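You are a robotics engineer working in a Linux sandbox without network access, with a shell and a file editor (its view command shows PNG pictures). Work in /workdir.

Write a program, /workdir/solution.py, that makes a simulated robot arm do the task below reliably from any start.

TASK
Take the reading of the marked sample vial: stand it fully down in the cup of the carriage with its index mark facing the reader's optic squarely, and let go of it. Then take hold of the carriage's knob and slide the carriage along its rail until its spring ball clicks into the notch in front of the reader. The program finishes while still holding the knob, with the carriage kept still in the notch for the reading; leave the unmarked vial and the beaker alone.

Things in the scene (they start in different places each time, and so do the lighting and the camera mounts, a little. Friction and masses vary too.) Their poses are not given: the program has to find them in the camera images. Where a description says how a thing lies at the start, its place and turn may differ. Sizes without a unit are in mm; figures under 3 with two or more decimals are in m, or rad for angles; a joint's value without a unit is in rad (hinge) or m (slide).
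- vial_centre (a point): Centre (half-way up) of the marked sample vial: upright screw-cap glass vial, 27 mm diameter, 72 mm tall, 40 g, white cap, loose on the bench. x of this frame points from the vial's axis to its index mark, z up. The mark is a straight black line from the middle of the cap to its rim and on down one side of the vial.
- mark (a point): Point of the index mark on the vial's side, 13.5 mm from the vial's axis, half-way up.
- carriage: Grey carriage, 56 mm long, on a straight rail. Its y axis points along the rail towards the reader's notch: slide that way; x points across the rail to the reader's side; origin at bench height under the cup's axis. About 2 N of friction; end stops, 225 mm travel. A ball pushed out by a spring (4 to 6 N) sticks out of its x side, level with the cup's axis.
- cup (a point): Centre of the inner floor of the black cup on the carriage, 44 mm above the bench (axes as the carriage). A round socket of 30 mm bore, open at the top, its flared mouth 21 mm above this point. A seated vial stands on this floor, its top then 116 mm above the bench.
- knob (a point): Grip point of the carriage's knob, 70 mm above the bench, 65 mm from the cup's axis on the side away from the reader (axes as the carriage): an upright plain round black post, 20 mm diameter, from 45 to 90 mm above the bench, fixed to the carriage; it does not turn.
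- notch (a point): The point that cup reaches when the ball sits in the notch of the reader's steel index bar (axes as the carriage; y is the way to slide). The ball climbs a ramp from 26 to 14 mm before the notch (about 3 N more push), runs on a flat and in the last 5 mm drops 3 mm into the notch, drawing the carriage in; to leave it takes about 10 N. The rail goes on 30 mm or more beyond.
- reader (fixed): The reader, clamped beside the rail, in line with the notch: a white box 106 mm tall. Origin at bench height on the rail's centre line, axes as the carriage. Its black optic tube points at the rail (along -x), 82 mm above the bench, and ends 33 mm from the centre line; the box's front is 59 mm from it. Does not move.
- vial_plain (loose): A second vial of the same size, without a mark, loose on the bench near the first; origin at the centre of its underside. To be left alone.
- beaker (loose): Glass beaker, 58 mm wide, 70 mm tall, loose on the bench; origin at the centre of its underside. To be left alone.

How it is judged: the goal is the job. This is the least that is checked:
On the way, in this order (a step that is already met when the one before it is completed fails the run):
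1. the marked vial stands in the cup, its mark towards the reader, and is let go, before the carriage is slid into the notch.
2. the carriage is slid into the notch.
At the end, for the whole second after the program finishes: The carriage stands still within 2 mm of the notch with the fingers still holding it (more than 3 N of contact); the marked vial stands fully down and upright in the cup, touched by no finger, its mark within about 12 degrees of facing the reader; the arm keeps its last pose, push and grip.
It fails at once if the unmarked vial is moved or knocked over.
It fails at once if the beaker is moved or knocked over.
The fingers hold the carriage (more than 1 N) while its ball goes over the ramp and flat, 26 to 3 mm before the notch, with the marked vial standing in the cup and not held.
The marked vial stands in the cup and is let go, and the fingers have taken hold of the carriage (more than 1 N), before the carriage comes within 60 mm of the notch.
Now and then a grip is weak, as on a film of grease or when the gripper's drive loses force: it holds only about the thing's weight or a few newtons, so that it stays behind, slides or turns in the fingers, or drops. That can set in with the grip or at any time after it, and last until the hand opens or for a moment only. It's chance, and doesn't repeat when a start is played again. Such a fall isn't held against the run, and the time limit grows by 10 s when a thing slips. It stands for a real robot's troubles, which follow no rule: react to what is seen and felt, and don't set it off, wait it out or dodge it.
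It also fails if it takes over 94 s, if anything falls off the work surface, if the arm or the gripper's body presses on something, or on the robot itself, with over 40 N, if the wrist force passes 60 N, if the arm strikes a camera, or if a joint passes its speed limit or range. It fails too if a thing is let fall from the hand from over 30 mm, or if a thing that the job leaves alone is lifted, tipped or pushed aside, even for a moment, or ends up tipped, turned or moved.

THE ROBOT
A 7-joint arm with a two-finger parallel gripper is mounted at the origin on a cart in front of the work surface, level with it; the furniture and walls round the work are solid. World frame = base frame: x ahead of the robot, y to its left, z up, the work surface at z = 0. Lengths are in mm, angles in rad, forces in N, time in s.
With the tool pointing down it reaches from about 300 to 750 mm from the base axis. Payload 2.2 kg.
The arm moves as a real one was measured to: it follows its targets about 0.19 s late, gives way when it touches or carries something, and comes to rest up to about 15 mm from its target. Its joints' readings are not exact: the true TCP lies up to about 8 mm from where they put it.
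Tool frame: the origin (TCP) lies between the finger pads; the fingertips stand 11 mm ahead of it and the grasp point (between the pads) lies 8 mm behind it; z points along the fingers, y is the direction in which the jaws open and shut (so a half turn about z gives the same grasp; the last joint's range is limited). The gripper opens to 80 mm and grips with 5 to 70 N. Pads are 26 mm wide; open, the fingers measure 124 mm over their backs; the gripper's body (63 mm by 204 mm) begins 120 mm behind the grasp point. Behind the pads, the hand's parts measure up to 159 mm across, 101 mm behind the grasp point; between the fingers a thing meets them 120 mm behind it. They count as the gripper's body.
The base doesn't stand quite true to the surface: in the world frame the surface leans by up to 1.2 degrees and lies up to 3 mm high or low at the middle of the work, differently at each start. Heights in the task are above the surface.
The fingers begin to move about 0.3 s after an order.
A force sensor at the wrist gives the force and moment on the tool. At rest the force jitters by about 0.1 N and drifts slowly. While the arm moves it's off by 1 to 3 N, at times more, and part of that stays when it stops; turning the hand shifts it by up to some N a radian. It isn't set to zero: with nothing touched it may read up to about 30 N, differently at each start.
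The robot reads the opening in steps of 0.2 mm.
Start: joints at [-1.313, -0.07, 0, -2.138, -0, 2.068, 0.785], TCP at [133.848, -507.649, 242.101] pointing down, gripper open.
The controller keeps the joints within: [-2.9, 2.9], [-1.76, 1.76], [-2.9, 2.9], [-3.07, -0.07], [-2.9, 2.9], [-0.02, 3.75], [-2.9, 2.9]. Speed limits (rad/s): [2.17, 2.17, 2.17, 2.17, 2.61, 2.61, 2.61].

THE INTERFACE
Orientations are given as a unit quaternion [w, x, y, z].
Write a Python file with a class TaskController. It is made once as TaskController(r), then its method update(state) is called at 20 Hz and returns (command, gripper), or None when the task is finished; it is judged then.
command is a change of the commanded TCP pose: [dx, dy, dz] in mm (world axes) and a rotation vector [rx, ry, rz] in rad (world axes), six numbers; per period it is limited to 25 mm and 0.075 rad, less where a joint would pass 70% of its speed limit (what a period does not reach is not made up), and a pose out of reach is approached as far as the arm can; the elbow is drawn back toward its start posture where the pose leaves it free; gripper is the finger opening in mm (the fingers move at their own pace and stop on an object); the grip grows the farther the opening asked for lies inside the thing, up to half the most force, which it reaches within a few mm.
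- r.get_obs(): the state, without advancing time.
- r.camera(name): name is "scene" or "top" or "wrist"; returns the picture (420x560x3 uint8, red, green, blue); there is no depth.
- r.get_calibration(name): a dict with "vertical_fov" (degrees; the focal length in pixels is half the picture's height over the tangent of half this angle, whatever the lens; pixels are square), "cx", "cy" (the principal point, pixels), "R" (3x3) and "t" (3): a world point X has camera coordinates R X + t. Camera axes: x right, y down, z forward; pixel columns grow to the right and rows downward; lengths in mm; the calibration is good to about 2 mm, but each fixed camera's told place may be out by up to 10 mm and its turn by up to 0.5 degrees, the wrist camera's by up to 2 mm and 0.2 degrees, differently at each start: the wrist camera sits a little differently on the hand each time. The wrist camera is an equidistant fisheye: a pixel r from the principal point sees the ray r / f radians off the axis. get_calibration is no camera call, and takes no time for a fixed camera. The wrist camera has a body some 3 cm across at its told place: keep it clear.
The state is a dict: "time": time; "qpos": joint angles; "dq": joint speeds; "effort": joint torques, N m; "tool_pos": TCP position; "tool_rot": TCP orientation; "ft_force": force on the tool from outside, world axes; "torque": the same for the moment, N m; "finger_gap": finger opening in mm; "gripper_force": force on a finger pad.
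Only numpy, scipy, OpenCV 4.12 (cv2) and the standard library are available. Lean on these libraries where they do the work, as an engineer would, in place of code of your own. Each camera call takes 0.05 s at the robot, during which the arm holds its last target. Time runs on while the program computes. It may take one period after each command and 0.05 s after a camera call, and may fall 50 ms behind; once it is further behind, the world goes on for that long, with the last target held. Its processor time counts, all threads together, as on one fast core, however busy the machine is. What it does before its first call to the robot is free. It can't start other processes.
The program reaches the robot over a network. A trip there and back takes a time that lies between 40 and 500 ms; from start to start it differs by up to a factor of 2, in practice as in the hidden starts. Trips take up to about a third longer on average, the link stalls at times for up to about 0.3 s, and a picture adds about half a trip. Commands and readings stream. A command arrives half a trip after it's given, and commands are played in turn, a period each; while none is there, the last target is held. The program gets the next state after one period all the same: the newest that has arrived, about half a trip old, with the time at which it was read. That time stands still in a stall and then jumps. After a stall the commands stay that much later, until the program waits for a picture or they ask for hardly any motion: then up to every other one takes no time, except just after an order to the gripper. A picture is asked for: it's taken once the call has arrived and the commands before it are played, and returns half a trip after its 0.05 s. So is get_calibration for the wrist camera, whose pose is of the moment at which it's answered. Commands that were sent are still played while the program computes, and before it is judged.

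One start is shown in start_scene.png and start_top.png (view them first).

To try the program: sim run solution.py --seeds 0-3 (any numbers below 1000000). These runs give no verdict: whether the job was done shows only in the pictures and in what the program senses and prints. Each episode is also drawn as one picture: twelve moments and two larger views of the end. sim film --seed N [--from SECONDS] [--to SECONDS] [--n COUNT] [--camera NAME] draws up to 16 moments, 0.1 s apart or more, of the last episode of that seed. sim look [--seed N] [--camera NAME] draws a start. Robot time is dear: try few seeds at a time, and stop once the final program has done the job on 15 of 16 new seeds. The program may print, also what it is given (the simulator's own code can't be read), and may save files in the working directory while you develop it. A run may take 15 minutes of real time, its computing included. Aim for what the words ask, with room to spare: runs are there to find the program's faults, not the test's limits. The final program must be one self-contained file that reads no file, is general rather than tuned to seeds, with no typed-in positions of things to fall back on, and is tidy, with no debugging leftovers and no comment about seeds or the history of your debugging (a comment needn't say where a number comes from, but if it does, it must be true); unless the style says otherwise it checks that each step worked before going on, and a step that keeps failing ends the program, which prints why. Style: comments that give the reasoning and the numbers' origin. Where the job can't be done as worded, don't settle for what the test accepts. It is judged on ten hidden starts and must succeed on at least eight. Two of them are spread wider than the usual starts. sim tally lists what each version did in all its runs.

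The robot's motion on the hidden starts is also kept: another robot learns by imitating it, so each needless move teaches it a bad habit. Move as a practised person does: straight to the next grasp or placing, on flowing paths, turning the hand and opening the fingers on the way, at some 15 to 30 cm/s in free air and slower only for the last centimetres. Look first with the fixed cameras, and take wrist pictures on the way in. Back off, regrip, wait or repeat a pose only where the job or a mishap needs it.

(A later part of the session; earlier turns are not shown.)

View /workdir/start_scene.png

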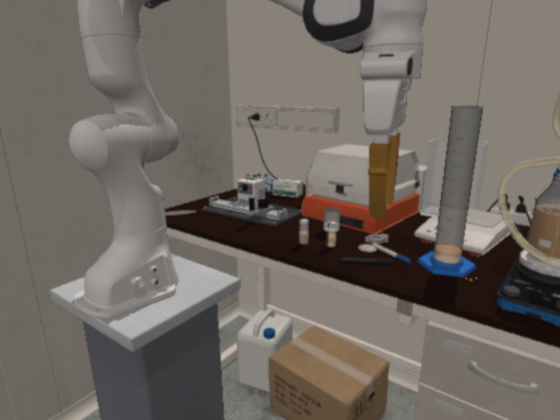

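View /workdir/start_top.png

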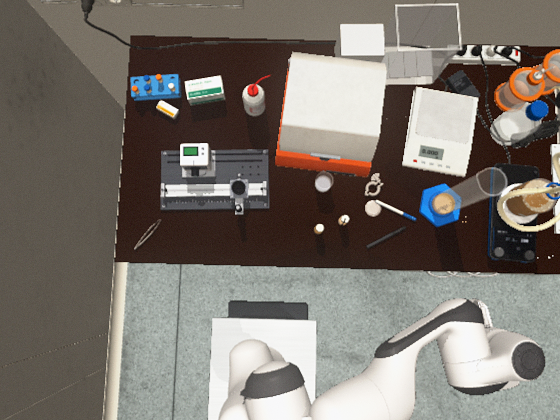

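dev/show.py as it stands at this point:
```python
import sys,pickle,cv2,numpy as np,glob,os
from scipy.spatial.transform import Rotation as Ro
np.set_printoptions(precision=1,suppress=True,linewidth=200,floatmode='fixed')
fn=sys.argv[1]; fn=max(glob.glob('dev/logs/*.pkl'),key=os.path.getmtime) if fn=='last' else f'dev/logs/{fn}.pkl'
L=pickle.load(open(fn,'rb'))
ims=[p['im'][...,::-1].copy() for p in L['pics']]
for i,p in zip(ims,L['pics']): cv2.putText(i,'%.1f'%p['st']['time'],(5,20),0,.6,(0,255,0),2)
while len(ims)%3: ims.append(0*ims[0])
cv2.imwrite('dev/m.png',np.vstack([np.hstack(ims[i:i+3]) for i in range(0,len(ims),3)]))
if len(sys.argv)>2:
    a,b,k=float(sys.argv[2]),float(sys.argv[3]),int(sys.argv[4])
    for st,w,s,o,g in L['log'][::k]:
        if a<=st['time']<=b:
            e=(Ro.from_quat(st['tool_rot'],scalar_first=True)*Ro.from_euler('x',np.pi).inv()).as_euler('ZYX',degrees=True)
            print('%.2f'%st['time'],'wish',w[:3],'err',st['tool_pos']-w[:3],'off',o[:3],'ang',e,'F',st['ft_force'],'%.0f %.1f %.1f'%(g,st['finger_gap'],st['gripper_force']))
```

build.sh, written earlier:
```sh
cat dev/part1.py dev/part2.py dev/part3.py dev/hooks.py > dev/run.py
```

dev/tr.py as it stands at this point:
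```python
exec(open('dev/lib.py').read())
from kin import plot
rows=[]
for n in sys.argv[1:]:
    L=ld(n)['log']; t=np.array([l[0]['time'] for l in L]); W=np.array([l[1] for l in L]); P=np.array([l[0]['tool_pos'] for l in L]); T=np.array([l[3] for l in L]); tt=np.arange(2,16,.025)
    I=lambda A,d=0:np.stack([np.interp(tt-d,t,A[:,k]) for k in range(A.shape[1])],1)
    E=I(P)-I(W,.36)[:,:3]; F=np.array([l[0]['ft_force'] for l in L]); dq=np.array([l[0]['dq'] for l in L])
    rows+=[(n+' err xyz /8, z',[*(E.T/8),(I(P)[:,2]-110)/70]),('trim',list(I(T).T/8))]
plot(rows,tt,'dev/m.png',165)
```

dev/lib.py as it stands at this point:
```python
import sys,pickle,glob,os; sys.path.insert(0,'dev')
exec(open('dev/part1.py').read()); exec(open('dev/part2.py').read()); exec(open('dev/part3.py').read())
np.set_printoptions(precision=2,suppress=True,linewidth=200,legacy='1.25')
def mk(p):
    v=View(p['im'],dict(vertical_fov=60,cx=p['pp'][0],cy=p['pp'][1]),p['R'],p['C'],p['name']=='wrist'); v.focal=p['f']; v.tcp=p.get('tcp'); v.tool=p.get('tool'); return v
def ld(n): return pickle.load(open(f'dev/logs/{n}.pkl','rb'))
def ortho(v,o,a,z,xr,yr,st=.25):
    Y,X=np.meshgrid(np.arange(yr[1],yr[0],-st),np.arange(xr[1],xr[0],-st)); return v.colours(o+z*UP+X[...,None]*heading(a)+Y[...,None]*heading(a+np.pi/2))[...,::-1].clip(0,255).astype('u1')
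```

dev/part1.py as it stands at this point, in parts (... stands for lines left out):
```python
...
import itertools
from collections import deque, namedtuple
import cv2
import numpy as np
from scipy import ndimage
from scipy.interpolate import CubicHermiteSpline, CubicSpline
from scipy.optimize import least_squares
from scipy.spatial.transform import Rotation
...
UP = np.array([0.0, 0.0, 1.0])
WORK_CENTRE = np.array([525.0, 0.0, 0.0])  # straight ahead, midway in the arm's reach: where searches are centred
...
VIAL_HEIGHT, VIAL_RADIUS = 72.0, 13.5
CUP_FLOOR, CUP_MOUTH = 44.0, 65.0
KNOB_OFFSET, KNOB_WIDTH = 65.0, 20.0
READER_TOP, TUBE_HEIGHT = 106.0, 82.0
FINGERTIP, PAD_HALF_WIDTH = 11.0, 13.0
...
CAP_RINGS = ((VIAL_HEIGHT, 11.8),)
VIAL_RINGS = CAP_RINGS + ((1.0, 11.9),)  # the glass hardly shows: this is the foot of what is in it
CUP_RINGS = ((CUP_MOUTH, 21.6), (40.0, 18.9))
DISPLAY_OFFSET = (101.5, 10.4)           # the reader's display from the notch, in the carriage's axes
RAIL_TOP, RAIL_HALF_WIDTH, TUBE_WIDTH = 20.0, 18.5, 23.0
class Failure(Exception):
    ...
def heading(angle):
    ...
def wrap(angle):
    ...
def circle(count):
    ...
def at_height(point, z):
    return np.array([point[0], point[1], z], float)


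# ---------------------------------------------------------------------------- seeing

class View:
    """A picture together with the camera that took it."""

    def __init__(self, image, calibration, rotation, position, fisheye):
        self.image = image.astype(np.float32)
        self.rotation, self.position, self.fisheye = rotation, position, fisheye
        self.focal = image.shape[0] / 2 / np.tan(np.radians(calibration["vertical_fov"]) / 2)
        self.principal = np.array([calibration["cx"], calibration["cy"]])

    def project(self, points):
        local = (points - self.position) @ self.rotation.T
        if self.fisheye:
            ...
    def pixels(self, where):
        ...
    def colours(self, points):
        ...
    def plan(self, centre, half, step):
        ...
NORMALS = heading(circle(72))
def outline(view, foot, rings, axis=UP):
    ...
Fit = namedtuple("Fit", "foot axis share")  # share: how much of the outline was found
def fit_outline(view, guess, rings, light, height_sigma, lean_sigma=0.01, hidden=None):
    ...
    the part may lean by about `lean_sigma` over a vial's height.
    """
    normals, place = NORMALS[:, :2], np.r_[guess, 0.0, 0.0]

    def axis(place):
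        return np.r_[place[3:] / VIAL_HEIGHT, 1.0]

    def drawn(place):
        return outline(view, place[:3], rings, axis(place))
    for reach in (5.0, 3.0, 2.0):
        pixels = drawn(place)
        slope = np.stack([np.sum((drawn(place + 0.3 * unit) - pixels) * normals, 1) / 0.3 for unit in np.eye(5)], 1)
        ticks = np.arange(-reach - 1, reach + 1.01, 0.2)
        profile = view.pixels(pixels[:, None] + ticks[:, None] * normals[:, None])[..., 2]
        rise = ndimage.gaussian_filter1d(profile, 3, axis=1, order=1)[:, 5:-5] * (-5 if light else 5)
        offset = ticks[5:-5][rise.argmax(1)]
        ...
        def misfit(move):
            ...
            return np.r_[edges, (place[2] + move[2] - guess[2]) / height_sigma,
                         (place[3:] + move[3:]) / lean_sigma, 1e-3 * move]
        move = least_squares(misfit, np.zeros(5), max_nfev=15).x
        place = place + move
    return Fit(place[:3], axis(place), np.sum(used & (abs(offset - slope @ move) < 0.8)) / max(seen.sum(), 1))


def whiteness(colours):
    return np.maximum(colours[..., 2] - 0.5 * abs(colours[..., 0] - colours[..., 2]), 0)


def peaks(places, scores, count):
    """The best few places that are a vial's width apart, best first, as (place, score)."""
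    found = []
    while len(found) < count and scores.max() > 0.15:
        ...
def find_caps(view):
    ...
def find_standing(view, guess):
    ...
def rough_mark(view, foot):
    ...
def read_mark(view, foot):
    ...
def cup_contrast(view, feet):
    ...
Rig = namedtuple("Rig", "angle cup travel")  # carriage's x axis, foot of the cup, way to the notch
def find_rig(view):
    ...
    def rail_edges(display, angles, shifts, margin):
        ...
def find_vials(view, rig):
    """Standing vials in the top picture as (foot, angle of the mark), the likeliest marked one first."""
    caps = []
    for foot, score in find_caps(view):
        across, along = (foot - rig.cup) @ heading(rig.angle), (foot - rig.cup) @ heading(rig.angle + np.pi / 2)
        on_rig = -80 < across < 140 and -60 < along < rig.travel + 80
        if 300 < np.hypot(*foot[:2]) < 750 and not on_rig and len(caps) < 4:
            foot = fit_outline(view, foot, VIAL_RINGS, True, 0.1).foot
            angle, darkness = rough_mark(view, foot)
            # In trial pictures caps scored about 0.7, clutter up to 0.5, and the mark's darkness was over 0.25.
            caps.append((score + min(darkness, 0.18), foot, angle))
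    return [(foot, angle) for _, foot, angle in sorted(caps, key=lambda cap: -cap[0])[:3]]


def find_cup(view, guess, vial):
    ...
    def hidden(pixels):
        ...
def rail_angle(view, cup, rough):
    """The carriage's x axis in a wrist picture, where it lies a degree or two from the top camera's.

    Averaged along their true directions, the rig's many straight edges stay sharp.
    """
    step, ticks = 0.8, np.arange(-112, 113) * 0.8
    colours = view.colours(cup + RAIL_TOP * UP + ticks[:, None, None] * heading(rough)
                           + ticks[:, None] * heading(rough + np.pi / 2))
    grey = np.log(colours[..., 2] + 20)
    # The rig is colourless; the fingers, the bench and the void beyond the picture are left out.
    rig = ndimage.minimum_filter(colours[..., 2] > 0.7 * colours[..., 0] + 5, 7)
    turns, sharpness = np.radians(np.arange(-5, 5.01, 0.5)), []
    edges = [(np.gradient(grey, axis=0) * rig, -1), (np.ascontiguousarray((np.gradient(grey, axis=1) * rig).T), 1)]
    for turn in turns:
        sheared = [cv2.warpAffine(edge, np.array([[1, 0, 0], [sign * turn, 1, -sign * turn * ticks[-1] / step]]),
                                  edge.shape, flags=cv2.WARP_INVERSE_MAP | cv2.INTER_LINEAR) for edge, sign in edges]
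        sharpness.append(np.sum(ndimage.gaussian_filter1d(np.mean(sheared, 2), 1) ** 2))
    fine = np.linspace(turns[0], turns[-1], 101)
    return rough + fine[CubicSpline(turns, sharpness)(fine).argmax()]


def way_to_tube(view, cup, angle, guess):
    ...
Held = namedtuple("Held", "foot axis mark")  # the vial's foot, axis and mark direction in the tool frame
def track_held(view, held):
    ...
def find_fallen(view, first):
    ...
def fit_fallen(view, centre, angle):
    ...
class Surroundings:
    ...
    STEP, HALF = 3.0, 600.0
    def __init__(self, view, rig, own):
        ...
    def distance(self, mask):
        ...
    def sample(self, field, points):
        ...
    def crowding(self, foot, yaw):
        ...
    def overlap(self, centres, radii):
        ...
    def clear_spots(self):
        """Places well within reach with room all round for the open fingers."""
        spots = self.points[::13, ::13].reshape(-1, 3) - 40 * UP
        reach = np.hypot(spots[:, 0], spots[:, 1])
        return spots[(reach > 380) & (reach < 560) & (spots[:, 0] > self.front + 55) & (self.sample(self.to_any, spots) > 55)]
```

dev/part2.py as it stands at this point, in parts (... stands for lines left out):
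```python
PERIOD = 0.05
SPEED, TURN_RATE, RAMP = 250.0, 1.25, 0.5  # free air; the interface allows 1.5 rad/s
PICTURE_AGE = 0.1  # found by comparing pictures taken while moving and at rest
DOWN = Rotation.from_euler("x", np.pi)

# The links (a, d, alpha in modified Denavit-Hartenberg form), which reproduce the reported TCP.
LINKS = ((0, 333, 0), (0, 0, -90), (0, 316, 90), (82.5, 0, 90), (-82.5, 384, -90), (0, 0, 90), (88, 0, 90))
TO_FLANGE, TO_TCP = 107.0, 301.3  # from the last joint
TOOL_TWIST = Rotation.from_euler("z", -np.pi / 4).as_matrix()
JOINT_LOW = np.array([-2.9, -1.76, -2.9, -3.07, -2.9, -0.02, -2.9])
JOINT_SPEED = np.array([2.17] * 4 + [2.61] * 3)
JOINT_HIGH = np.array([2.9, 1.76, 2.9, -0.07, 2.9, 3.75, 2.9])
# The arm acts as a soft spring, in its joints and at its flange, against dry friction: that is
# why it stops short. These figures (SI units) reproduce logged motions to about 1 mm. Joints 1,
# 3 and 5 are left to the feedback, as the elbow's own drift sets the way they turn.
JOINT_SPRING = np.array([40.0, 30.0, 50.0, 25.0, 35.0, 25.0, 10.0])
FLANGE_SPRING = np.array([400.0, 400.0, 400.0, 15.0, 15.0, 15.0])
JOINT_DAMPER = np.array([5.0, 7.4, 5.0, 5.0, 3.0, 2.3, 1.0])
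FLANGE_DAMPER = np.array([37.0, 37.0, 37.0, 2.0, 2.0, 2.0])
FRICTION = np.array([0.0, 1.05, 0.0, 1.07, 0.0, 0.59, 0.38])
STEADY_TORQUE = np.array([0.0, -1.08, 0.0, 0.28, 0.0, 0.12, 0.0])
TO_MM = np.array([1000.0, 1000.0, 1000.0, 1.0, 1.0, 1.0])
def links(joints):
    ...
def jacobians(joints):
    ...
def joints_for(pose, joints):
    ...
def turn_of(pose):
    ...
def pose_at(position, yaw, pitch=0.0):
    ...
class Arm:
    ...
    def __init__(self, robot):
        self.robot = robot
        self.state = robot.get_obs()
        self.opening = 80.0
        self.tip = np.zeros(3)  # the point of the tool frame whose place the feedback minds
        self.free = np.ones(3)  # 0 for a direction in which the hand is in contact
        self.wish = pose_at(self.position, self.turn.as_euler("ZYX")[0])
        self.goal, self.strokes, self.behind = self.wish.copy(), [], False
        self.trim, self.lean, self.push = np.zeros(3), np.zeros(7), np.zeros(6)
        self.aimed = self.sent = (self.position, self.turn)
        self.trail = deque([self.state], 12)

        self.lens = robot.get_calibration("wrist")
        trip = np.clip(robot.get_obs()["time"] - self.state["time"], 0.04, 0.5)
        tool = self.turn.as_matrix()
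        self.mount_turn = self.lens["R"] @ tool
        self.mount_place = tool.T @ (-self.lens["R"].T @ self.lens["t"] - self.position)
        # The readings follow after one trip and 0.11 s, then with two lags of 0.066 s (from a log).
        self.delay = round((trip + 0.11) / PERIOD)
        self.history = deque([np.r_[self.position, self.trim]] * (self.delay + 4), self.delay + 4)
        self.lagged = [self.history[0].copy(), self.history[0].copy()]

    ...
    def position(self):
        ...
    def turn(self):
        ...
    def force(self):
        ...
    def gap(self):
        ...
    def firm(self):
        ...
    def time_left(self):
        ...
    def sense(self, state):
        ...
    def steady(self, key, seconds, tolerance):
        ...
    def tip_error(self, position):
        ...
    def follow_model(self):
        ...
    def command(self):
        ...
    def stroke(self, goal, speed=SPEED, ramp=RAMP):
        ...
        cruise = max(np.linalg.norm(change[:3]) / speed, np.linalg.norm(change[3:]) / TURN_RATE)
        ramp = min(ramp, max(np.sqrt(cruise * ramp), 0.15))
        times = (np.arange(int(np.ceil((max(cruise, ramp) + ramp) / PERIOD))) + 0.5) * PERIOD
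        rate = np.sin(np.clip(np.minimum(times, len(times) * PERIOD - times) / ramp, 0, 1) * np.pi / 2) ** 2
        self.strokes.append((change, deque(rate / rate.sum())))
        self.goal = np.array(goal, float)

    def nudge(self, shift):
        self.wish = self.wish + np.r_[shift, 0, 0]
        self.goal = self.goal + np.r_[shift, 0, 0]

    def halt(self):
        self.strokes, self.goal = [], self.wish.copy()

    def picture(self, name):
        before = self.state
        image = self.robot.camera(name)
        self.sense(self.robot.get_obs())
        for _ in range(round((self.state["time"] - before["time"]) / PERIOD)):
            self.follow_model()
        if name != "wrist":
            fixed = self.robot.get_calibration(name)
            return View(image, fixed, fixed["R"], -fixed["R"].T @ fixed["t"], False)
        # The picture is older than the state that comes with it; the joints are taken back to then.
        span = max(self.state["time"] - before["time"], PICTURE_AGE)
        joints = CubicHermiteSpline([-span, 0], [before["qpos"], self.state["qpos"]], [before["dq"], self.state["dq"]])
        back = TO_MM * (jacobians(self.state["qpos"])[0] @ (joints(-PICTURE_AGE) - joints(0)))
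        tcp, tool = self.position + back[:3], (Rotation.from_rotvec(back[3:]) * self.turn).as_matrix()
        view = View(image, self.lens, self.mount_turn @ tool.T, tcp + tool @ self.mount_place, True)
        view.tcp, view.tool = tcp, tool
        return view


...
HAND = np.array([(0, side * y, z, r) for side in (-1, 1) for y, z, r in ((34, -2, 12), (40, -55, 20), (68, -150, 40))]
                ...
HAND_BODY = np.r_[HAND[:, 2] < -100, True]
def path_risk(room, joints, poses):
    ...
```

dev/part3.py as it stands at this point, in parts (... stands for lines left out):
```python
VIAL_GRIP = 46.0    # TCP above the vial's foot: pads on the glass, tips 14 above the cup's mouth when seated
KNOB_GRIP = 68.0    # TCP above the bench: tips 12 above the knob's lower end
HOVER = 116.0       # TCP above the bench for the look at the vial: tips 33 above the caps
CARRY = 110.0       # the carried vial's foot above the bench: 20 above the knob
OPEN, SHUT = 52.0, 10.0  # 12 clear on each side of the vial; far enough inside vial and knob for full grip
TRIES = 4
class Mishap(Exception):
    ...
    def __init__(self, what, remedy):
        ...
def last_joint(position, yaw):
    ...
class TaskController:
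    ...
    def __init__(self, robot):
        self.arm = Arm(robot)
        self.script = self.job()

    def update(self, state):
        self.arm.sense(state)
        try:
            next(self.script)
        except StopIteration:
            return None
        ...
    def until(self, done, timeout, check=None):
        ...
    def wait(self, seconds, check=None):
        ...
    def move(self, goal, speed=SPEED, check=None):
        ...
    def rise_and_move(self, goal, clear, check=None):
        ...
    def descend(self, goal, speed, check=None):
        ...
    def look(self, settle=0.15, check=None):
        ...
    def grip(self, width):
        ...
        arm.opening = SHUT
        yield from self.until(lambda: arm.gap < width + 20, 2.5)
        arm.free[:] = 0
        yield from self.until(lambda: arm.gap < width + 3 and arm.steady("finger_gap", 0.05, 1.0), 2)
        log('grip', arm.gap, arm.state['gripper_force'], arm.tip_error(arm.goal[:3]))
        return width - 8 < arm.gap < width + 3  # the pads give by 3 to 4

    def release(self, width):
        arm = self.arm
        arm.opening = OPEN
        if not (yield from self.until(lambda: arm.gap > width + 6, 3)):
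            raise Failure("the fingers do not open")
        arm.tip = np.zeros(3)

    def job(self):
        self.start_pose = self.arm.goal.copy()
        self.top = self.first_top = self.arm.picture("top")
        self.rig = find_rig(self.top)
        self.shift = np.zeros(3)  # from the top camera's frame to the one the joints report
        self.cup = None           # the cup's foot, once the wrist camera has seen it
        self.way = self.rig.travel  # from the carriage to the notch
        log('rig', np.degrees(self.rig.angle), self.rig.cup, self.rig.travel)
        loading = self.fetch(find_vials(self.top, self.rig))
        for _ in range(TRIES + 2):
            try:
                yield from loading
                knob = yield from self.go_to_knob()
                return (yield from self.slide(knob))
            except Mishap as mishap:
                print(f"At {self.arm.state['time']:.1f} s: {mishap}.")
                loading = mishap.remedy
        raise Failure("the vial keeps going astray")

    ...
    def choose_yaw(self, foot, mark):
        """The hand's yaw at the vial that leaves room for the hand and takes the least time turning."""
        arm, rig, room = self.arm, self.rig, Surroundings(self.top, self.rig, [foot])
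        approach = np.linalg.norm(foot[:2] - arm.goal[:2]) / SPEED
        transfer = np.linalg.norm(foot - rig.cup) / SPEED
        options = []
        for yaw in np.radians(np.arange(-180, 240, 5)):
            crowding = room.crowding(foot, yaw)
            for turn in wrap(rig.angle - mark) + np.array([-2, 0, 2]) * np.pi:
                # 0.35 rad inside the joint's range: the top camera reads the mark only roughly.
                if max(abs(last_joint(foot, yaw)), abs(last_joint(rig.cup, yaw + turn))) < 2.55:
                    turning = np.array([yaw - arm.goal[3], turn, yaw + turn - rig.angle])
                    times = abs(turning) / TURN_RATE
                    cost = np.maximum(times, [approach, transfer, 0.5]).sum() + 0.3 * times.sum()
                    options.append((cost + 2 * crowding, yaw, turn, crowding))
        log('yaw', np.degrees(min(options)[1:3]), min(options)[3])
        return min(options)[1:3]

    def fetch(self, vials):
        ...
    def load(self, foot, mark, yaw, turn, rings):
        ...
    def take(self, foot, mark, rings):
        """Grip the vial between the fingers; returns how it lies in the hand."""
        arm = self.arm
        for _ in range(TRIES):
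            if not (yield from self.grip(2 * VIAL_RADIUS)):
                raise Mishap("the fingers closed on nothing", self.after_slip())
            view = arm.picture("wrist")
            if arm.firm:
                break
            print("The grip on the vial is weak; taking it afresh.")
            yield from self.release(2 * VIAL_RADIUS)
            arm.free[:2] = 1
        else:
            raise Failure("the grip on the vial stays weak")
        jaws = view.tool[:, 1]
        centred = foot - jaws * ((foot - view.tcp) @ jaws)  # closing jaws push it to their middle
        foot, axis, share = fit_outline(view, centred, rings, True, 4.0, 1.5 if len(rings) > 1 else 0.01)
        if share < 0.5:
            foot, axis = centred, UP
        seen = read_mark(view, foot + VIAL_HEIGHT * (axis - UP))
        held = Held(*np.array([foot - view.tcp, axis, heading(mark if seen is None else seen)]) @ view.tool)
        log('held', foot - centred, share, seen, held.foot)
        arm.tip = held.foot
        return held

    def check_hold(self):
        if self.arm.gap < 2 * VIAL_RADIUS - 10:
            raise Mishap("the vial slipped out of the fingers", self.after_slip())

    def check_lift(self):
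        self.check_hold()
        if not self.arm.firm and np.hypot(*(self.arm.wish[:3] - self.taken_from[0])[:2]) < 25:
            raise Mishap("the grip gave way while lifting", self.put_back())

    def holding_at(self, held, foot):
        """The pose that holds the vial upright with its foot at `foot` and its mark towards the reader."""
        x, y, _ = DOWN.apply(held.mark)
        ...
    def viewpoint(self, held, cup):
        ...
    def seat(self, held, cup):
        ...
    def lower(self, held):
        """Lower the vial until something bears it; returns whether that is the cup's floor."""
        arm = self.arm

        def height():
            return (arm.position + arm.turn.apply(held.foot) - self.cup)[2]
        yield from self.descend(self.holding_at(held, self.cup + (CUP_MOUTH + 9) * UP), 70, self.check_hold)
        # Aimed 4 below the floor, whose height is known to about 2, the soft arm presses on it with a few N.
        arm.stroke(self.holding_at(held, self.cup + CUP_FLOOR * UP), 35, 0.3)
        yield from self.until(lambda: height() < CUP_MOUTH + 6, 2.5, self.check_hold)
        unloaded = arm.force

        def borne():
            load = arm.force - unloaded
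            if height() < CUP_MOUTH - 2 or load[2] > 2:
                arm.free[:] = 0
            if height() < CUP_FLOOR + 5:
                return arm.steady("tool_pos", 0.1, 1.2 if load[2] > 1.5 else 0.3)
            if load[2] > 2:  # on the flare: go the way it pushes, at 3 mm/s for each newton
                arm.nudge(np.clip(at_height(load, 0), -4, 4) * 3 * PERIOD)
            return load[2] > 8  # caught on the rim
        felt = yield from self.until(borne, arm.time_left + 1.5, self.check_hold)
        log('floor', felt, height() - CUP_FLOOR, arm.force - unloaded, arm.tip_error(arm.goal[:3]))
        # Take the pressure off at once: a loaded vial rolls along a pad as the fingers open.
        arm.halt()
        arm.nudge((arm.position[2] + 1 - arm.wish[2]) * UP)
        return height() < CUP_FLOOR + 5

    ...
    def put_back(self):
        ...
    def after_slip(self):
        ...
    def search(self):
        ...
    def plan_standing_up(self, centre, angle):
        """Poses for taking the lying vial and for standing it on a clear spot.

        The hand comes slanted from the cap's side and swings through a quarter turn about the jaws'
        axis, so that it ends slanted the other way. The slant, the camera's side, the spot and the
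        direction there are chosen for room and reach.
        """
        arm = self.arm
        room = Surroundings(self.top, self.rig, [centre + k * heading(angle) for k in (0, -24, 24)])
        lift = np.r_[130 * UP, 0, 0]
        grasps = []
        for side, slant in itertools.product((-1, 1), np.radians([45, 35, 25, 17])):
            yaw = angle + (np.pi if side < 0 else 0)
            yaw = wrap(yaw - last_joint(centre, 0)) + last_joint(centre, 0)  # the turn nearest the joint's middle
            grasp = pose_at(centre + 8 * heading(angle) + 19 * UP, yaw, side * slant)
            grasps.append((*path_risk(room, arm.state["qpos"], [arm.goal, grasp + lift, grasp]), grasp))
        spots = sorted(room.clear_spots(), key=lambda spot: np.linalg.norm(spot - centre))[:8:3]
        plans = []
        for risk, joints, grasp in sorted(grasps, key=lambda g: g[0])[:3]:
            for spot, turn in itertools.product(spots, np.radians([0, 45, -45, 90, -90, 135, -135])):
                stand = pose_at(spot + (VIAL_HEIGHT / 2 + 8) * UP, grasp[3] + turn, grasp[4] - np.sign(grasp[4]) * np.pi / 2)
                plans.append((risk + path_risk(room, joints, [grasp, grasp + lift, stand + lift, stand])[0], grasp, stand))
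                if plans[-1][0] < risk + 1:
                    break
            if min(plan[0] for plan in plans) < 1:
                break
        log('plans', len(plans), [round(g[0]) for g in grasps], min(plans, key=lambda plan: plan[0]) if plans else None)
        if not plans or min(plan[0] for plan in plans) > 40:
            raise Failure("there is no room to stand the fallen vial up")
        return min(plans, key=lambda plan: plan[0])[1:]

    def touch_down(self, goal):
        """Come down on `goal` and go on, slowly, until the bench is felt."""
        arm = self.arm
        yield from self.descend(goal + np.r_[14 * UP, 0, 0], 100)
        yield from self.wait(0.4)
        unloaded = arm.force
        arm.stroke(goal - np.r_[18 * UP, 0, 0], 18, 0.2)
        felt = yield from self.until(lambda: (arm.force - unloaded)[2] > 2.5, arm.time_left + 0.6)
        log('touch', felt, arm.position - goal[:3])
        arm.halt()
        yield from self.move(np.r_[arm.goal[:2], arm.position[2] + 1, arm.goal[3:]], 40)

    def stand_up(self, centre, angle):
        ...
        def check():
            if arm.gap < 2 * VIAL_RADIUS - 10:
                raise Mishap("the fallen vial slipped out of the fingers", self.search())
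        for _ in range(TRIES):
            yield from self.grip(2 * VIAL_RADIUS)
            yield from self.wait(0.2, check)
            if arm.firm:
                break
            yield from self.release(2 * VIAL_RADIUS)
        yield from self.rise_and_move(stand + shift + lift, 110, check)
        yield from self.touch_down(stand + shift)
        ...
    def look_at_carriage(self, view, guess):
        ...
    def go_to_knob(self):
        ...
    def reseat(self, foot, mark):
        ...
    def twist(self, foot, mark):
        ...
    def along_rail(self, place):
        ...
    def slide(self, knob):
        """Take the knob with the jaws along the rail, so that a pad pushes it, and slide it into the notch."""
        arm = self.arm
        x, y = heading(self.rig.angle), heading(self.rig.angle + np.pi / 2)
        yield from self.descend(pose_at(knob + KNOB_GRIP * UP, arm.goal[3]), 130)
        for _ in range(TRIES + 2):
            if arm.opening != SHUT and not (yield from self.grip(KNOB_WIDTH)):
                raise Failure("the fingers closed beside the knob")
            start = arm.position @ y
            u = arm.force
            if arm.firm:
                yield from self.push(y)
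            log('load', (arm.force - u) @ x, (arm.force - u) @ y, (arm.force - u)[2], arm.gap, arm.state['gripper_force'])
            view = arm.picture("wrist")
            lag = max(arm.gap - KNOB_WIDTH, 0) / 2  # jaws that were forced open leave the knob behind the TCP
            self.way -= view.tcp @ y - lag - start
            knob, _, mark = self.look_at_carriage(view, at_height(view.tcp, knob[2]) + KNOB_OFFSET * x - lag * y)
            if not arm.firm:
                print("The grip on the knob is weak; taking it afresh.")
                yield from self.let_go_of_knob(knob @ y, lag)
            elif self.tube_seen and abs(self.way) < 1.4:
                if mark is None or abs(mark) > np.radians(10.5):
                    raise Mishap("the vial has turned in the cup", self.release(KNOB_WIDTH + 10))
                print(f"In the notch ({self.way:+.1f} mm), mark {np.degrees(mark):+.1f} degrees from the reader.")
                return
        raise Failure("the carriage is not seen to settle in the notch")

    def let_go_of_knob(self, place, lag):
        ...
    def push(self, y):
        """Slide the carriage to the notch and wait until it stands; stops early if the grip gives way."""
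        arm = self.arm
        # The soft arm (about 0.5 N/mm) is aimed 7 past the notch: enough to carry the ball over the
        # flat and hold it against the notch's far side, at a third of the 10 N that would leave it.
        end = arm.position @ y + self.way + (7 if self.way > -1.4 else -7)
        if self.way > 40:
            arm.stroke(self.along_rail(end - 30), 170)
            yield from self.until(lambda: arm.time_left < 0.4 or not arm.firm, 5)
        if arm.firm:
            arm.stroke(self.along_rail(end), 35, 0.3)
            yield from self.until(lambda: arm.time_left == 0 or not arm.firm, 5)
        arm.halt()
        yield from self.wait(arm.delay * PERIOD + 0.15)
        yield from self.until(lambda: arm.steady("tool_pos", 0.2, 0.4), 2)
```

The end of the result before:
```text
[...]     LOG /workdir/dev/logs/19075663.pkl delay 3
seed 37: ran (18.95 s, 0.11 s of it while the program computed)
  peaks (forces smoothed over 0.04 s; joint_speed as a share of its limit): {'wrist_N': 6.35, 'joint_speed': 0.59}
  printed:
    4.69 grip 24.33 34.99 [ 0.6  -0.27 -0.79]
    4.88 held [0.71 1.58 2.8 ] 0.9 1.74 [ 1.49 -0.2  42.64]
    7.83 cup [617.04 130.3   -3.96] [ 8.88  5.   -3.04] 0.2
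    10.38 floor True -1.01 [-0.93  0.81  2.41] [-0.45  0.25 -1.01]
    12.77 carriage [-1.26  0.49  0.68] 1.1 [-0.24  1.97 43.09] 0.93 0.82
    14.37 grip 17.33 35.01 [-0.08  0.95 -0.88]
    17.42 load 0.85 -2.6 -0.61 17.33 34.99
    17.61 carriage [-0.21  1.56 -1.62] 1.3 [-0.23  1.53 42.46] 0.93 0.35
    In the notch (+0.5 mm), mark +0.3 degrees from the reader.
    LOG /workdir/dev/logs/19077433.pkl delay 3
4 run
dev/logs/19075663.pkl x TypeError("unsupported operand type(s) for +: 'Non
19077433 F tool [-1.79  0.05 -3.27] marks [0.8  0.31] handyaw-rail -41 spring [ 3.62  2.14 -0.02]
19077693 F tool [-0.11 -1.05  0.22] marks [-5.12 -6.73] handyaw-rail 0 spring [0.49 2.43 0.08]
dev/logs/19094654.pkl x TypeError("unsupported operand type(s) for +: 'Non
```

```bash
cd /workdir; sim film --seed 21 --from 10.9 --to 11.4 --n 4 --camera wrist; python3 dev/show.py 19094654 10.3 11.5 1 | cut -c1-150;  python3 -c "
import cv2,glob,os,numpy as np
f=max(glob.glob('pics/part_*'),key=os.path.getmtime); print(f,cv2.imread(f).shape)"
```

```text
picture: /workdir/pics/part_3_21.png
10.30 wish [541.2 169.1  87.5] err [ 0.3 -0.8  7.4] off [ 1.6 -3.4 -0.2] ang [81.3  0.2  0.4] F [-7.6  5.9 -1.1] 10 24.3 35.0
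10.35 wish [541.2 169.1  87.5] err [ 0.3 -0.8  5.8] off [ 1.6 -3.4 -0.2] ang [81.3  0.3  0.4] F [-7.9  5.7 -0.6] 10 24.3 35.0
10.40 wish [541.2 169.1  87.5] err [ 0.3 -0.7  4.2] off [ 1.6 -3.4 -0.2] ang [81.3  0.3  0.4] F [-7.9  5.8 -1.0] 10 24.3 35.0
10.45 wish [541.2 169.1  87.5] err [ 0.2 -0.6  2.8] off [ 1.6 -3.4 -0.2] ang [81.4  0.3  0.4] F [-8.0  5.8 -1.2] 10 24.3 35.0
10.50 wish [541.2 169.1  87.5] err [ 0.2 -0.5  1.6] off [ 1.6 -3.4 -0.2] ang [81.4  0.3  0.4] F [-8.3  5.1 -1.5] 10 24.3 35.0
10.55 wish [541.2 169.1  87.5] err [ 0.1 -0.5  0.6] off [ 1.6 -3.4 -0.2] ang [81.4  0.3  0.4] F [-7.8  5.5 -1.2] 10 24.3 35.0
10.60 wish [541.2 169.1  87.5] err [ 0.2 -0.4  0.1] off [ 1.6 -3.4 -0.2] ang [81.4  0.3  0.4] F [-8.3  6.0  2.1] 10 24.3 35.0
10.65 wish [541.2 169.1  88.6] err [ 0.4 -0.3 -1.0] off [ 1.6 -3.4 -0.2] ang [81.4  0.3  0.3] F [-8.1  5.7  1.2] 52 24.3 35.0
10.70 wish [541.2 169.1  88.6] err [ 0.5 -0.3 -1.0] off [ 1.6 -3.4 -0.2] ang [81.4  0.3  0.3] F [-8.3  5.7  1.2] 52 24.3 35.0
10.75 wish [541.2 169.1  88.6] err [ 0.5 -0.3 -1.0] off [ 1.6 -3.4 -0.2] ang [81.4  0.4  0.3] F [-8.5  5.8  1.3] 52 24.3 35.0
10.80 wish [541.2 169.1  88.6] err [ 0.5 -0.2 -1.0] off [ 1.6 -3.4 -0.2] ang [81.4  0.4  0.3] F [-8.5  5.8  1.7] 52 24.3 35.0
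10.85 wish [541.2 169.1  88.6] err [ 0.6 -0.2 -1.1] off [ 1.6 -3.4 -0.2] ang [81.5  0.4  0.3] F [-8.4  5.9  1.7] 52 24.3 35.0
10.90 wish [541.2 169.1  88.6] err [ 0.6 -0.2 -1.0] off [ 1.6 -3.4 -0.2] ang [81.5  0.4  0.2] F [-8.5  5.7  1.4] 52 24.3 35.0
10.95 wish [541.2 169.1  88.6] err [ 0.6 -0.2 -1.0] off [ 1.6 -3.4 -0.2] ang [81.5  0.4  0.2] F [-8.4  5.9  0.8] 52 24.3 35.0
11.00 wish [541.2 169.1  88.6] err [ 0.6 -0.2 -1.0] off [ 1.6 -3.4 -0.2] ang [81.5  0.5  0.2] F [-8.7  5.8  0.6] 52 24.3 35.0
11.05 wish [541.2 169.1  88.6] err [ 0.6 -0.2 -1.0] off [ 1.6 -3.4 -0.2] ang [81.5  0.5  0.2] F [-8.5  6.0  0.6] 52 24.3 35.0
11.10 wish [541.2 169.1  88.6] err [ 0.6 -0.2 -1.0] off [ 1.6 -3.4 -0.2] ang [81.5  0.5  0.2] F [-8.3  5.9  0.3] 52 26.1 3.4
11.15 wish [541.2 169.1  88.6] err [ 0.6 -0.4 -1.0] off [ 1.6 -3.4 -0.2] ang [81.5  0.5  0.2] F [-7.9  5.3 -1.2] 52 29.9 0.0
11.20 wish [541.2 169.1  88.8] err [ 0.8 -0.9 -1.2] off [ 1.6 -3.4 -0.2] ang [81.5  0.6  0.2] F [-7.8  5.4 -0.8] 52 34.3 0.0
11.25 wish [541.2 169.1  90.0] err [ 0.9 -1.4 -2.5] off [ 1.6 -3.4 -0.2] ang [81.4  0.6  0.2] F [-7.8  5.2 -0.7] 52 39.3 0.0
11.30 wish [541.2 169.1  93.2] err [ 1.1 -1.9 -5.7] off [ 1.6 -3.4 -0.2] ang [81.4  0.6  0.2] F [-7.6  5.1 -1.2] 52 44.2 0.0
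11.35 wish [541.2 169.1  98.5] err [  1.2  -2.3 -10.9] off [ 1.6 -3.4 -0.2] ang [81.3  0.6  0.2] F [-7.5  5.4 -0.7] 52 48.8 0.0
11.40 wish [541.2 169.1 105.3] err [  1.2  -2.5 -17.8] off [ 1.6 -3.4 -0.2] ang [81.3  0.7  0.1] F [-7.8  5.4 -0.7] 52 50.9 0.0
11.45 wish [541.2 169.1 112.9] err [  1.3  -2.7 -25.4] off [ 1.6 -3.4 -0.2] ang [81.3  0.7  0.1] F [-7.9  5.4 -0.9] 52 51.7 0.0
11.50 wish [541.2 169.1 120.4] err [  1.3  -2.7 -32.9] off [ 1.6 -3.4 -0.2] ang [81.3  0.7  0.1] F [-8.0  5.4 -1.0] 52 51.8 0.0
pics/part_3_21.png (900, 1200, 3)
```

```bash
cd /workdir; python3 -c "
import cv2,numpy as np
i=cv2.imread('pics/part_3_21.png')
t=[cv2.resize(i[y+170:y+330,x+230:x+370],None,fx=3,fy=3,interpolation=cv2.INTER_CUBIC) for y in (0,450) for x in (0,600)]
cv2.imwrite('dev/m.png',np.hstack(t))"
```

View /workdir/dev/m.png

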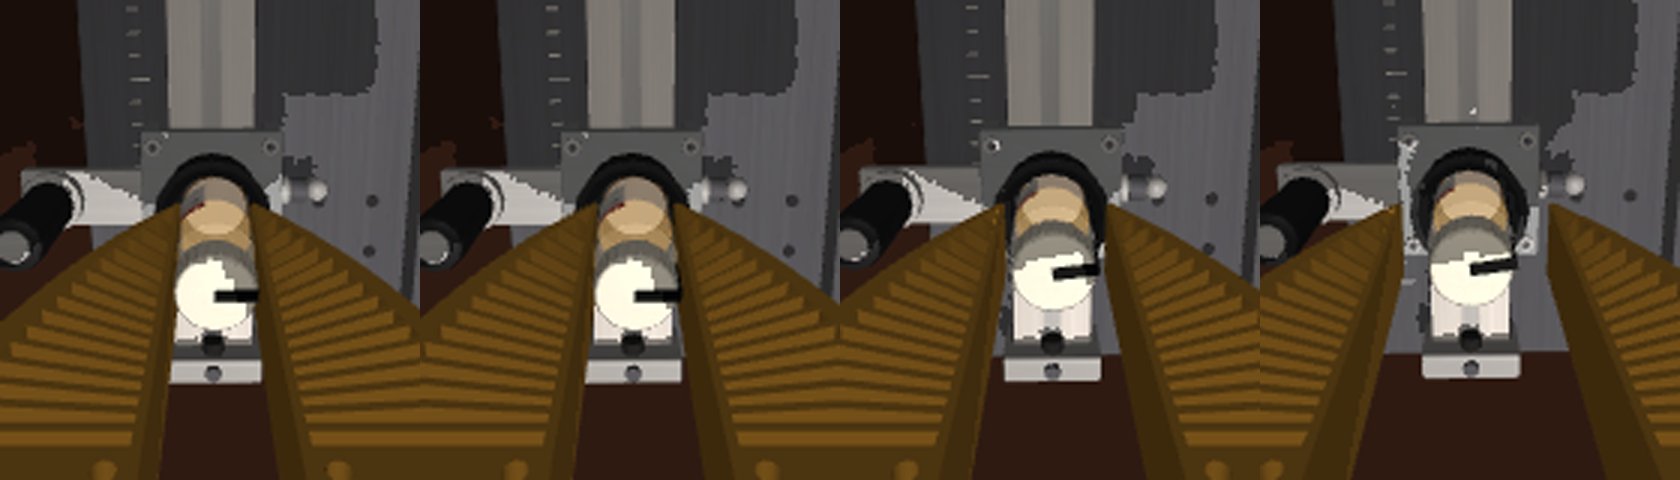

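```bash
cd /workdir; python3 dev/show.py 18979259 21.6 24.4 2 | cut -c1-150; python3 - <<'E'
exec(open('dev/lib.py').read())
log=lambda *a:None
for n in (18979259,18867336):
  L=ld(n); rig=find_rig(mk(L['pics'][0]))
  for p in L['pics'][-2:]:
    v=mk(p); g=at_height(v.tcp,2)+65*heading(rig.angle)
    cup=find_cup(v,g,g+44*UP); a=rail_angle(v,cup,rig.angle); print(way_to_tube(v,cup,a,0),way_to_tube(v,cup,a,-4))
E
```

```text
21.68 wish [501.6 326.0  70.4] err [ -4.9 -24.7  -4.2] off [ 1.3  1.3 -1.5] ang [-9.8  0.6 -0.4] F [-8.4  5.1 -1.3] 10 17.3 35.0
21.78 wish [502.1 329.3  70.4] err [ -4.1 -20.3  -4.3] off [ 1.3  1.3 -1.5] ang [-9.8  0.6 -0.4] F [-7.3  5.3 -2.0] 10 17.3 35.0
21.88 wish [502.7 332.6  70.4] err [ -3.8 -18.7  -4.3] off [ 1.3  1.3 -1.5] ang [-9.8  0.6 -0.4] F [-7.5  5.0 -1.7] 10 17.3 35.0
21.98 wish [503.3 335.8  70.4] err [ -3.8 -18.6  -4.3] off [ 1.3  1.3 -1.5] ang [-9.8  0.6 -0.4] F [-8.0  4.7 -2.6] 10 17.3 35.0
22.08 wish [503.8 339.1  70.4] err [ -3.9 -19.2  -4.4] off [ 1.3  1.3 -1.5] ang [-9.8  0.7 -0.5] F [-7.6  2.4 -1.5] 10 17.3 35.0
22.18 wish [504.3 342.1  70.4] err [ -4.3 -21.6  -4.3] off [ 1.3  1.3 -1.5] ang [-9.9  0.9 -0.6] F [-8.8  1.2 -1.0] 10 17.3 35.0
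22.28 wish [504.6 343.8  70.4] err [ -4.4 -22.1  -4.3] off [ 1.3  1.3 -1.5] ang [-9.9  1.0 -0.7] F [-8.2  1.6 -1.5] 10 17.3 35.0
22.38 wish [504.7 344.0  70.4] err [ -4.1 -20.1  -4.4] off [ 1.3  1.3 -1.5] ang [-9.9  1.0 -0.7] F [-8.5  0.8 -1.5] 10 17.3 35.0
22.48 wish [504.7 344.0  70.4] err [ -3.6 -17.5  -4.4] off [ 1.3  1.3 -1.5] ang [-10.0   1.0  -0.8] F [-7.6  0.7 -1.5] 10 17.3 35.0
22.58 wish [504.7 344.0  70.4] err [ -3.0 -14.1  -4.4] off [ 1.3  1.3 -1.5] ang [-9.9  0.9 -0.7] F [-6.4  3.0 -2.5] 10 17.3 35.0
22.68 wish [504.7 344.0  70.4] err [ -2.4 -10.5  -4.5] off [ 1.3  1.3 -1.5] ang [-9.9  0.9 -0.6] F [-6.6  3.0 -2.4] 10 17.3 35.0
22.78 wish [504.7 344.0  70.4] err [-2.0 -8.3 -4.5] off [ 1.3  1.3 -1.5] ang [-9.9  0.8 -0.5] F [-7.2  3.7 -1.7] 10 17.3 35.0
22.88 wish [504.7 344.0  70.4] err [-1.9 -7.6 -4.5] off [ 1.3  1.3 -1.5] ang [-9.8  0.8 -0.5] F [-7.5  3.7 -1.6] 10 17.3 35.0
22.98 wish [504.7 344.0  70.4] err [-1.8 -7.4 -4.5] off [ 1.3  1.3 -1.5] ang [-9.8  0.8 -0.5] F [-7.5  3.8 -1.7] 10 17.3 35.0
23.38 wish [504.7 344.4  70.4] err [-1.9 -7.7 -4.5] off [ 1.3  1.3 -1.5] ang [-9.8  0.7 -0.6] F [-7.6  3.9 -1.8] 10 17.3 35.0
23.48 wish [505.0 346.1  70.4] err [-2.2 -9.4 -4.5] off [ 1.3  1.3 -1.5] ang [-9.8  0.7 -0.6] F [-7.6  3.8 -1.8] 10 17.3 35.0
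23.57 wish [505.4 348.1  70.4] err [ -2.5 -11.5  -4.5] off [ 1.3  1.3 -1.5] ang [-9.8  0.7 -0.6] F [-7.6  3.9 -1.6] 10 17.3 35.0
23.68 wish [505.6 349.1  70.4] err [ -2.7 -12.4  -4.5] off [ 1.3  1.3 -1.5] ang [-9.8  0.7 -0.6] F [-8.1  3.7 -1.8] 10 17.3 35.0
23.77 wish [505.6 349.2  70.4] err [ -2.5 -11.6  -4.5] off [ 1.3  1.3 -1.5] ang [-9.8  0.7 -0.6] F [-7.6  4.3 -2.1] 10 17.3 35.0
23.88 wish [505.6 349.2  70.4] err [-2.1 -9.1 -4.5] off [ 1.3  1.3 -1.5] ang [-9.8  0.6 -0.5] F [-6.9  6.5 -3.5] 10 17.3 35.0
23.98 wish [505.6 349.2  70.4] err [-1.7 -7.2 -4.5] off [ 1.3  1.3 -1.5] ang [-9.8  0.6 -0.6] F [-8.0  5.3 -3.7] 10 17.3 35.0
24.07 wish [505.6 349.2  70.4] err [-1.7 -7.1 -4.5] off [ 1.3  1.3 -1.5] ang [-9.8  0.6 -0.6] F [-7.9  3.8 -1.7] 10 17.3 35.0
5.875 5.875
0.25 0.25
6.125 6.125
0.125 0.125
```

```bash
cd /workdir; python3 - <<'E'
def edit(fn, pairs):
    s=open(fn).read()
    for a,b in pairs:
        assert s.count(a)==1,(fn,a,s.count(a))
        s=s.replace(a,b)
    open(fn,'w').write(s)
edit('dev/part1.py',[
('''    """A picture together with the camera that took it."""

    def __init__(self, image, calibration, rotation, position, fisheye):
        self.image = image.astype(np.float32)
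        self.rotation, self.position, self.fisheye = rotation, position, fisheye
''','''    """A picture with the camera that took it; a wrist picture also has the hand's place and axes."""

    def __init__(self, image, calibration, rotation, position, tcp=None, tool=None):
        self.image = image.astype(np.float32)
        self.rotation, self.position = rotation, position
        self.tcp, self.tool, self.fisheye = tcp, tool, tcp is not None
'''),
("key=lambda cap: -cap[0])[:3]]","key=lambda cap: -cap[0])[:2]]"),
('"""Standing vials in the top picture as (foot, angle of the mark), the likeliest marked one first."""','"""The two standing vials in the top picture as (foot, angle of the mark), the likelier marked one first."""'),
("    step, ticks = 0.8, np.arange(-112, 113) * 0.8\n","    step = 0.8\n    ticks = np.arange(-112, 113) * step\n"),
("""        return spots[(reach > 380) & (reach < 560) & (spots[:, 0] > self.front + 55) & (self.sample(self.to_any, spots) > 55)]""",
"""        room = np.minimum(spots[:, 0] - self.front, self.sample(self.to_any, spots))
        return spots[(reach > 380) & (reach < 560) & (room > 55)]"""),
("    def drawn(place):\n        return outline(view, place[:3], rings, axis(place))\n","    def drawn(place):\n        return outline(view, place[:3], rings, axis(place))\n\n"),
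("def whiteness(colours):\n",'def whiteness(colours):\n    """Brightness, less for coloured things."""\n'),
])
edit('dev/part2.py',[
('-fixed["R"].T @ fixed["t"], False)','-fixed["R"].T @ fixed["t"])'),
('''        view = View(image, self.lens, self.mount_turn @ tool.T, tcp + tool @ self.mount_place, True)
        view.tcp, view.tool = tcp, tool
        return view
''','''        return View(image, self.lens, self.mount_turn @ tool.T, tcp + tool @ self.mount_place, tcp, tool)
'''),
("""JOINT_SPEED = np.array([2.17] * 4 + [2.61] * 3)
JOINT_HIGH = np.array([2.9, 1.76, 2.9, -0.07, 2.9, 3.75, 2.9])
""","""JOINT_HIGH = np.array([2.9, 1.76, 2.9, -0.07, 2.9, 3.75, 2.9])
JOINT_SPEED = np.array([2.17] * 4 + [2.61] * 3)
"""),
("""        self.goal, self.strokes, self.behind = self.wish.copy(), [], False
        self.trim, self.lean, self.push = np.zeros(3), np.zeros(7), np.zeros(6)
""","""        self.goal = self.wish.copy()           # where the strokes under way will bring the wish
        self.strokes, self.behind = [], False  # they pause while the commands cannot keep up
        self.trim = np.zeros(3)                # the feedback's correction
        self.lean = np.zeros(7)                # the way each joint last turned, from -1 to 1
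        self.push = np.zeros(6)                # the feed-forward's lead
"""),
("    def nudge(self, shift):\n",'    def nudge(self, shift):\n        """Shift the motion at once by a few mm."""\n'),
])
edit('dev/part3.py',[
("""        self.arm = Arm(robot)
        self.script""","""        self.arm = Arm(robot)
        self.start_pose = self.arm.goal.copy()
        self.top = self.first_top = self.rig = None  # the latest and first top pictures, and the rig in them
        self.shift = np.zeros(3)     # from the top camera's frame to the one the joints report
        self.cup = self.angle = None  # the cup's foot and the carriage's x axis as the wrist camera has them
        self.way, self.tube_seen = None, False  # from the carriage to the notch; whether a picture bore it out
        self.taken_from = None       # (foot, mark) of the vial where it was last gripped
        self.place_yaw = None        # the hand's yaw, roughly, for standing it in the cup
        self.script"""),
("""        self.start_pose = self.arm.goal.copy()
        self.top = self.first_top = self.arm.picture("top")
        self.rig = find_rig(self.top)
        self.shift = np.zeros(3)  # from the top camera's frame to the one the joints report
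        self.cup = None           # the cup's foot, once the wrist camera has seen it
        self.way = self.rig.travel  # from the carriage to the notch
""","""        self.top = self.first_top = self.arm.picture("top")
        self.rig = find_rig(self.top)
        self.way = self.rig.travel
"""),
("""yaw, turn, crowding))
        log('yaw', np.degrees(min(options)[1:3]), min(options)[3])
        return min(options)[1:3]""","""yaw, turn))
        return min(options)[1:]"""),
("""        # Aimed 4 below the floor, whose height is known to about 2, the soft arm presses on it with a few N.
        arm.stroke(self.holding_at(held, self.cup + CUP_FLOOR * UP), 35, 0.3)""",
"""        # Aimed 2 below the floor, whose height is known to about that, the soft arm presses on it with a few N.
        arm.stroke(self.holding_at(held, self.cup + (CUP_FLOOR - 2) * UP), 35, 0.3)"""),
("""        felt = yield from self.until(borne, arm.time_left + 1.5, self.check_hold)
        log('floor', felt, height()""","""        yield from self.until(borne, arm.time_left + 1.5, self.check_hold)
        log('floor', height()"""),
("""        felt = yield from self.until(lambda: (arm.force - unloaded)[2] > 2.5, arm.time_left + 0.6)
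        log('touch', felt, arm""","""        yield from self.until(lambda: (arm.force - unloaded)[2] > 2.5, arm.time_left + 0.6)
        log('touch', arm"""),
("            u = arm.force\n",""),
("            log('load', (arm.force - u) @ x, (arm.force - u) @ y, (arm.force - u)[2], arm.gap, arm.state['gripper_force'])\n",""),
("""is aimed 7 past the notch: enough to carry the ball over the
        # flat and hold it against the notch's far side, at a third of the 10 N that would leave it.
        end = arm.position @ y + self.way + (7 if self.way > -1.4 else -7)""",
"""is aimed 8 past the notch: enough to carry the ball over the
        # flat and hold it against the notch's far side, with about 4 of the 10 N that would leave it.
        end = arm.position @ y + self.way + (8 if self.way > -IN_NOTCH else -8)"""),
("abs(self.way) < 1.4:","abs(self.way) < IN_NOTCH:"),
("TRIES = 4\n","IN_NOTCH = 1.4      # of the 2 allowed; the rest is for the picture's error\nTRIES = 4\n"),
("    def release(self, width):\n",'    def release(self, width):\n        """Open the fingers; returns once they are clear of something of that width."""\n'),
("    def check_lift(self):\n",'    def check_lift(self):\n        """A grip that weakens near the vial\'s old place is not trusted with the way across."""\n'),
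("""                stand = pose_at(spot + (VIAL_HEIGHT / 2 + 8) * UP, grasp[3] + turn, grasp[4] - np.sign(grasp[4]) * np.pi / 2)
                plans.append((risk + path_risk(room, joints, [grasp, grasp + lift, stand + lift, stand])[0], grasp, stand))
""","""                pitch = grasp[4] - np.sign(grasp[4]) * np.pi / 2
                stand = pose_at(spot + (VIAL_HEIGHT / 2 + 8) * UP, grasp[3] + turn, pitch)
                more, _ = path_risk(room, joints, [grasp, grasp + lift, stand + lift, stand])
                plans.append((risk + more, grasp, stand))
"""),
("""            if arm.firm:
                break
            yield from self.release(2 * VIAL_RADIUS)
        yield from self.rise_and_move(stand""","""            if arm.firm:
                break
            yield from self.release(2 * VIAL_RADIUS)
        else:
            raise Failure("the grip on the fallen vial stays weak")
        yield from self.rise_and_move(stand"""),
])
s=open('dev/lib.py').read().replace("p['name']=='wrist'); v.focal","p.get('tcp'),p.get('tool')); v.fisheye=p['name']=='wrist'; v.focal"); open('dev/lib.py','w').write(s)
E
echo "cat dev/part1.py dev/part2.py dev/part3.py | grep -v '^ *log(' > solution.py" >> dev/build.sh; sh dev/build.sh
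grep -n "log(" solution.py | grep -v np.log; awk 'length>120{print FILENAME": "FNR": "length}' solution.py; python3 -m pyflakes solution.py 2>&1 | head; python3 -c "import solution"; wc -l solution.py; sed -n '/the job$/,/def choose_yaw/p' solution.py | head -50; sed -n '/def lower/,/mishaps/p' solution.py
python3 - <<'E'
import ast,re,collections
s=open('solution.py').read()
c=collections.Counter(re.findall(r'[A-Za-z_]\w*',s))
t=ast.parse(s)
names={n.name for n in ast.walk(t) if isinstance(n,(ast.FunctionDef,ast.ClassDef))}|{n.id for n in ast.walk(t) if isinstance(n,ast.Name)}|{a.asname or a.name for n in ast.walk(t) if isinstance(n,(ast.Import,ast.ImportFrom)) for a in n.names}
print([n for n in names if c[n]==1])
for f in ast.walk(t):
    if isinstance(f,ast.FunctionDef):
        st={n.id for n in ast.walk(f) if isinstance(n,ast.Name) and isinstance(n.ctx,ast.Store)}; ld={n.id for n in ast.walk(f) if isinstance(n,ast.Name) and isinstance(n.ctx,ast.Load)}
        if st-ld-{'_'}: print(f.name,st-ld-{'_'})
E
```

```text
solution.py:858:9: local variable 'arm' is assigned to but never used
1190 solution.py
# ---------------------------------------------------------------------------- the job

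VIAL_GRIP = 46.0    # TCP above the vial's foot: pads on the glass, tips 14 above the cup's mouth when seated
KNOB_GRIP = 68.0    # TCP above the bench: tips 12 above the knob's lower end
HOVER = 116.0       # TCP above the bench for the look at the vial: tips 33 above the caps
CARRY = 110.0       # the carried vial's foot above the bench: 20 above the knob
OPEN, SHUT = 52.0, 10.0  # 12 clear on each side of the vial; far enough inside vial and knob for full grip
IN_NOTCH = 1.4      # of the 2 allowed; the rest is for the picture's error
TRIES = 4


class Mishap(Exception):
    """The vial is not where it should be; `remedy` is the generator that gets it into the cup."""

    def __init__(self, what, remedy):
        super().__init__(what)
        self.remedy = remedy


def last_joint(position, yaw):
    """The last joint's angle with the tool pointing down, as it follows from the start pose."""
    return np.pi / 4 + np.arctan2(position[1], position[0]) - yaw


class TaskController:
    """The job is a generator that yields once for each control period."""

    def __init__(self, robot):
        self.arm = Arm(robot)
        self.start_pose = self.arm.goal.copy()
        self.top = self.first_top = self.rig = None  # the latest and first top pictures, and the rig in them
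        self.shift = np.zeros(3)     # from the top camera's frame to the one the joints report
        self.cup = self.angle = None  # the cup's foot and the carriage's x axis as the wrist camera has them
        self.way, self.tube_seen = None, False  # from the carriage to the notch; whether a picture bore it out
        self.taken_from = None       # (foot, mark) of the vial where it was last gripped
        self.place_yaw = None        # the hand's yaw, roughly, for standing it in the cup
        self.script = self.job()

    def update(self, state):
        self.arm.sense(state)
        try:
            next(self.script)
        except StopIteration:
            return None
        except Failure as failure:
            print(f"Gave up at {state['time']:.1f} s: {failure}")
            return None
        return self.arm.command(), self.arm.opening

    def until(self, done, timeout, check=None):
    def lower(self, held):
        """Lower the vial until something bears it; returns whether that is the cup's floor."""
        arm = self.arm

        def height():
            return (arm.position + arm.turn.apply(held.foot) - self.cup)[2]
        yield from self.descend(self.holding_at(held, self.cup + (CUP_MOUTH + 9) * UP), 70, self.check_hold)
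        # Aimed 2 below the floor, whose height is known to about that, the soft arm presses on it with a few N.
        arm.stroke(self.holding_at(held, self.cup + (CUP_FLOOR - 2) * UP), 35, 0.3)
        yield from self.until(lambda: height() < CUP_MOUTH + 6, 2.5, self.check_hold)
        unloaded = arm.force

        def borne():
            load = arm.force - unloaded
            if height() < CUP_MOUTH - 2 or load[2] > 2:
                arm.free[:] = 0
            if height() < CUP_FLOOR + 5:
                return arm.steady("tool_pos", 0.1, 1.2 if load[2] > 1.5 else 0.3)
            if load[2] > 2:  # on the flare: go the way it pushes, at 3 mm/s for each newton
                arm.nudge(np.clip(at_height(load, 0), -4, 4) * 3 * PERIOD)
            return load[2] > 8  # caught on the rim
        yield from self.until(borne, arm.time_left + 1.5, self.check_hold)
        # Take the pressure off at once: a loaded vial rolls along a pad as the fingers open.
        arm.halt()
        arm.nudge((arm.position[2] + 1 - arm.wish[2]) * UP)
        return height() < CUP_FLOOR + 5

    # ------------------------------------------------------------------------ mishaps
['list', 'TaskController', 'bool', 'update', 'StopIteration', 'super', 'tuple']
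load {'arm'}
```

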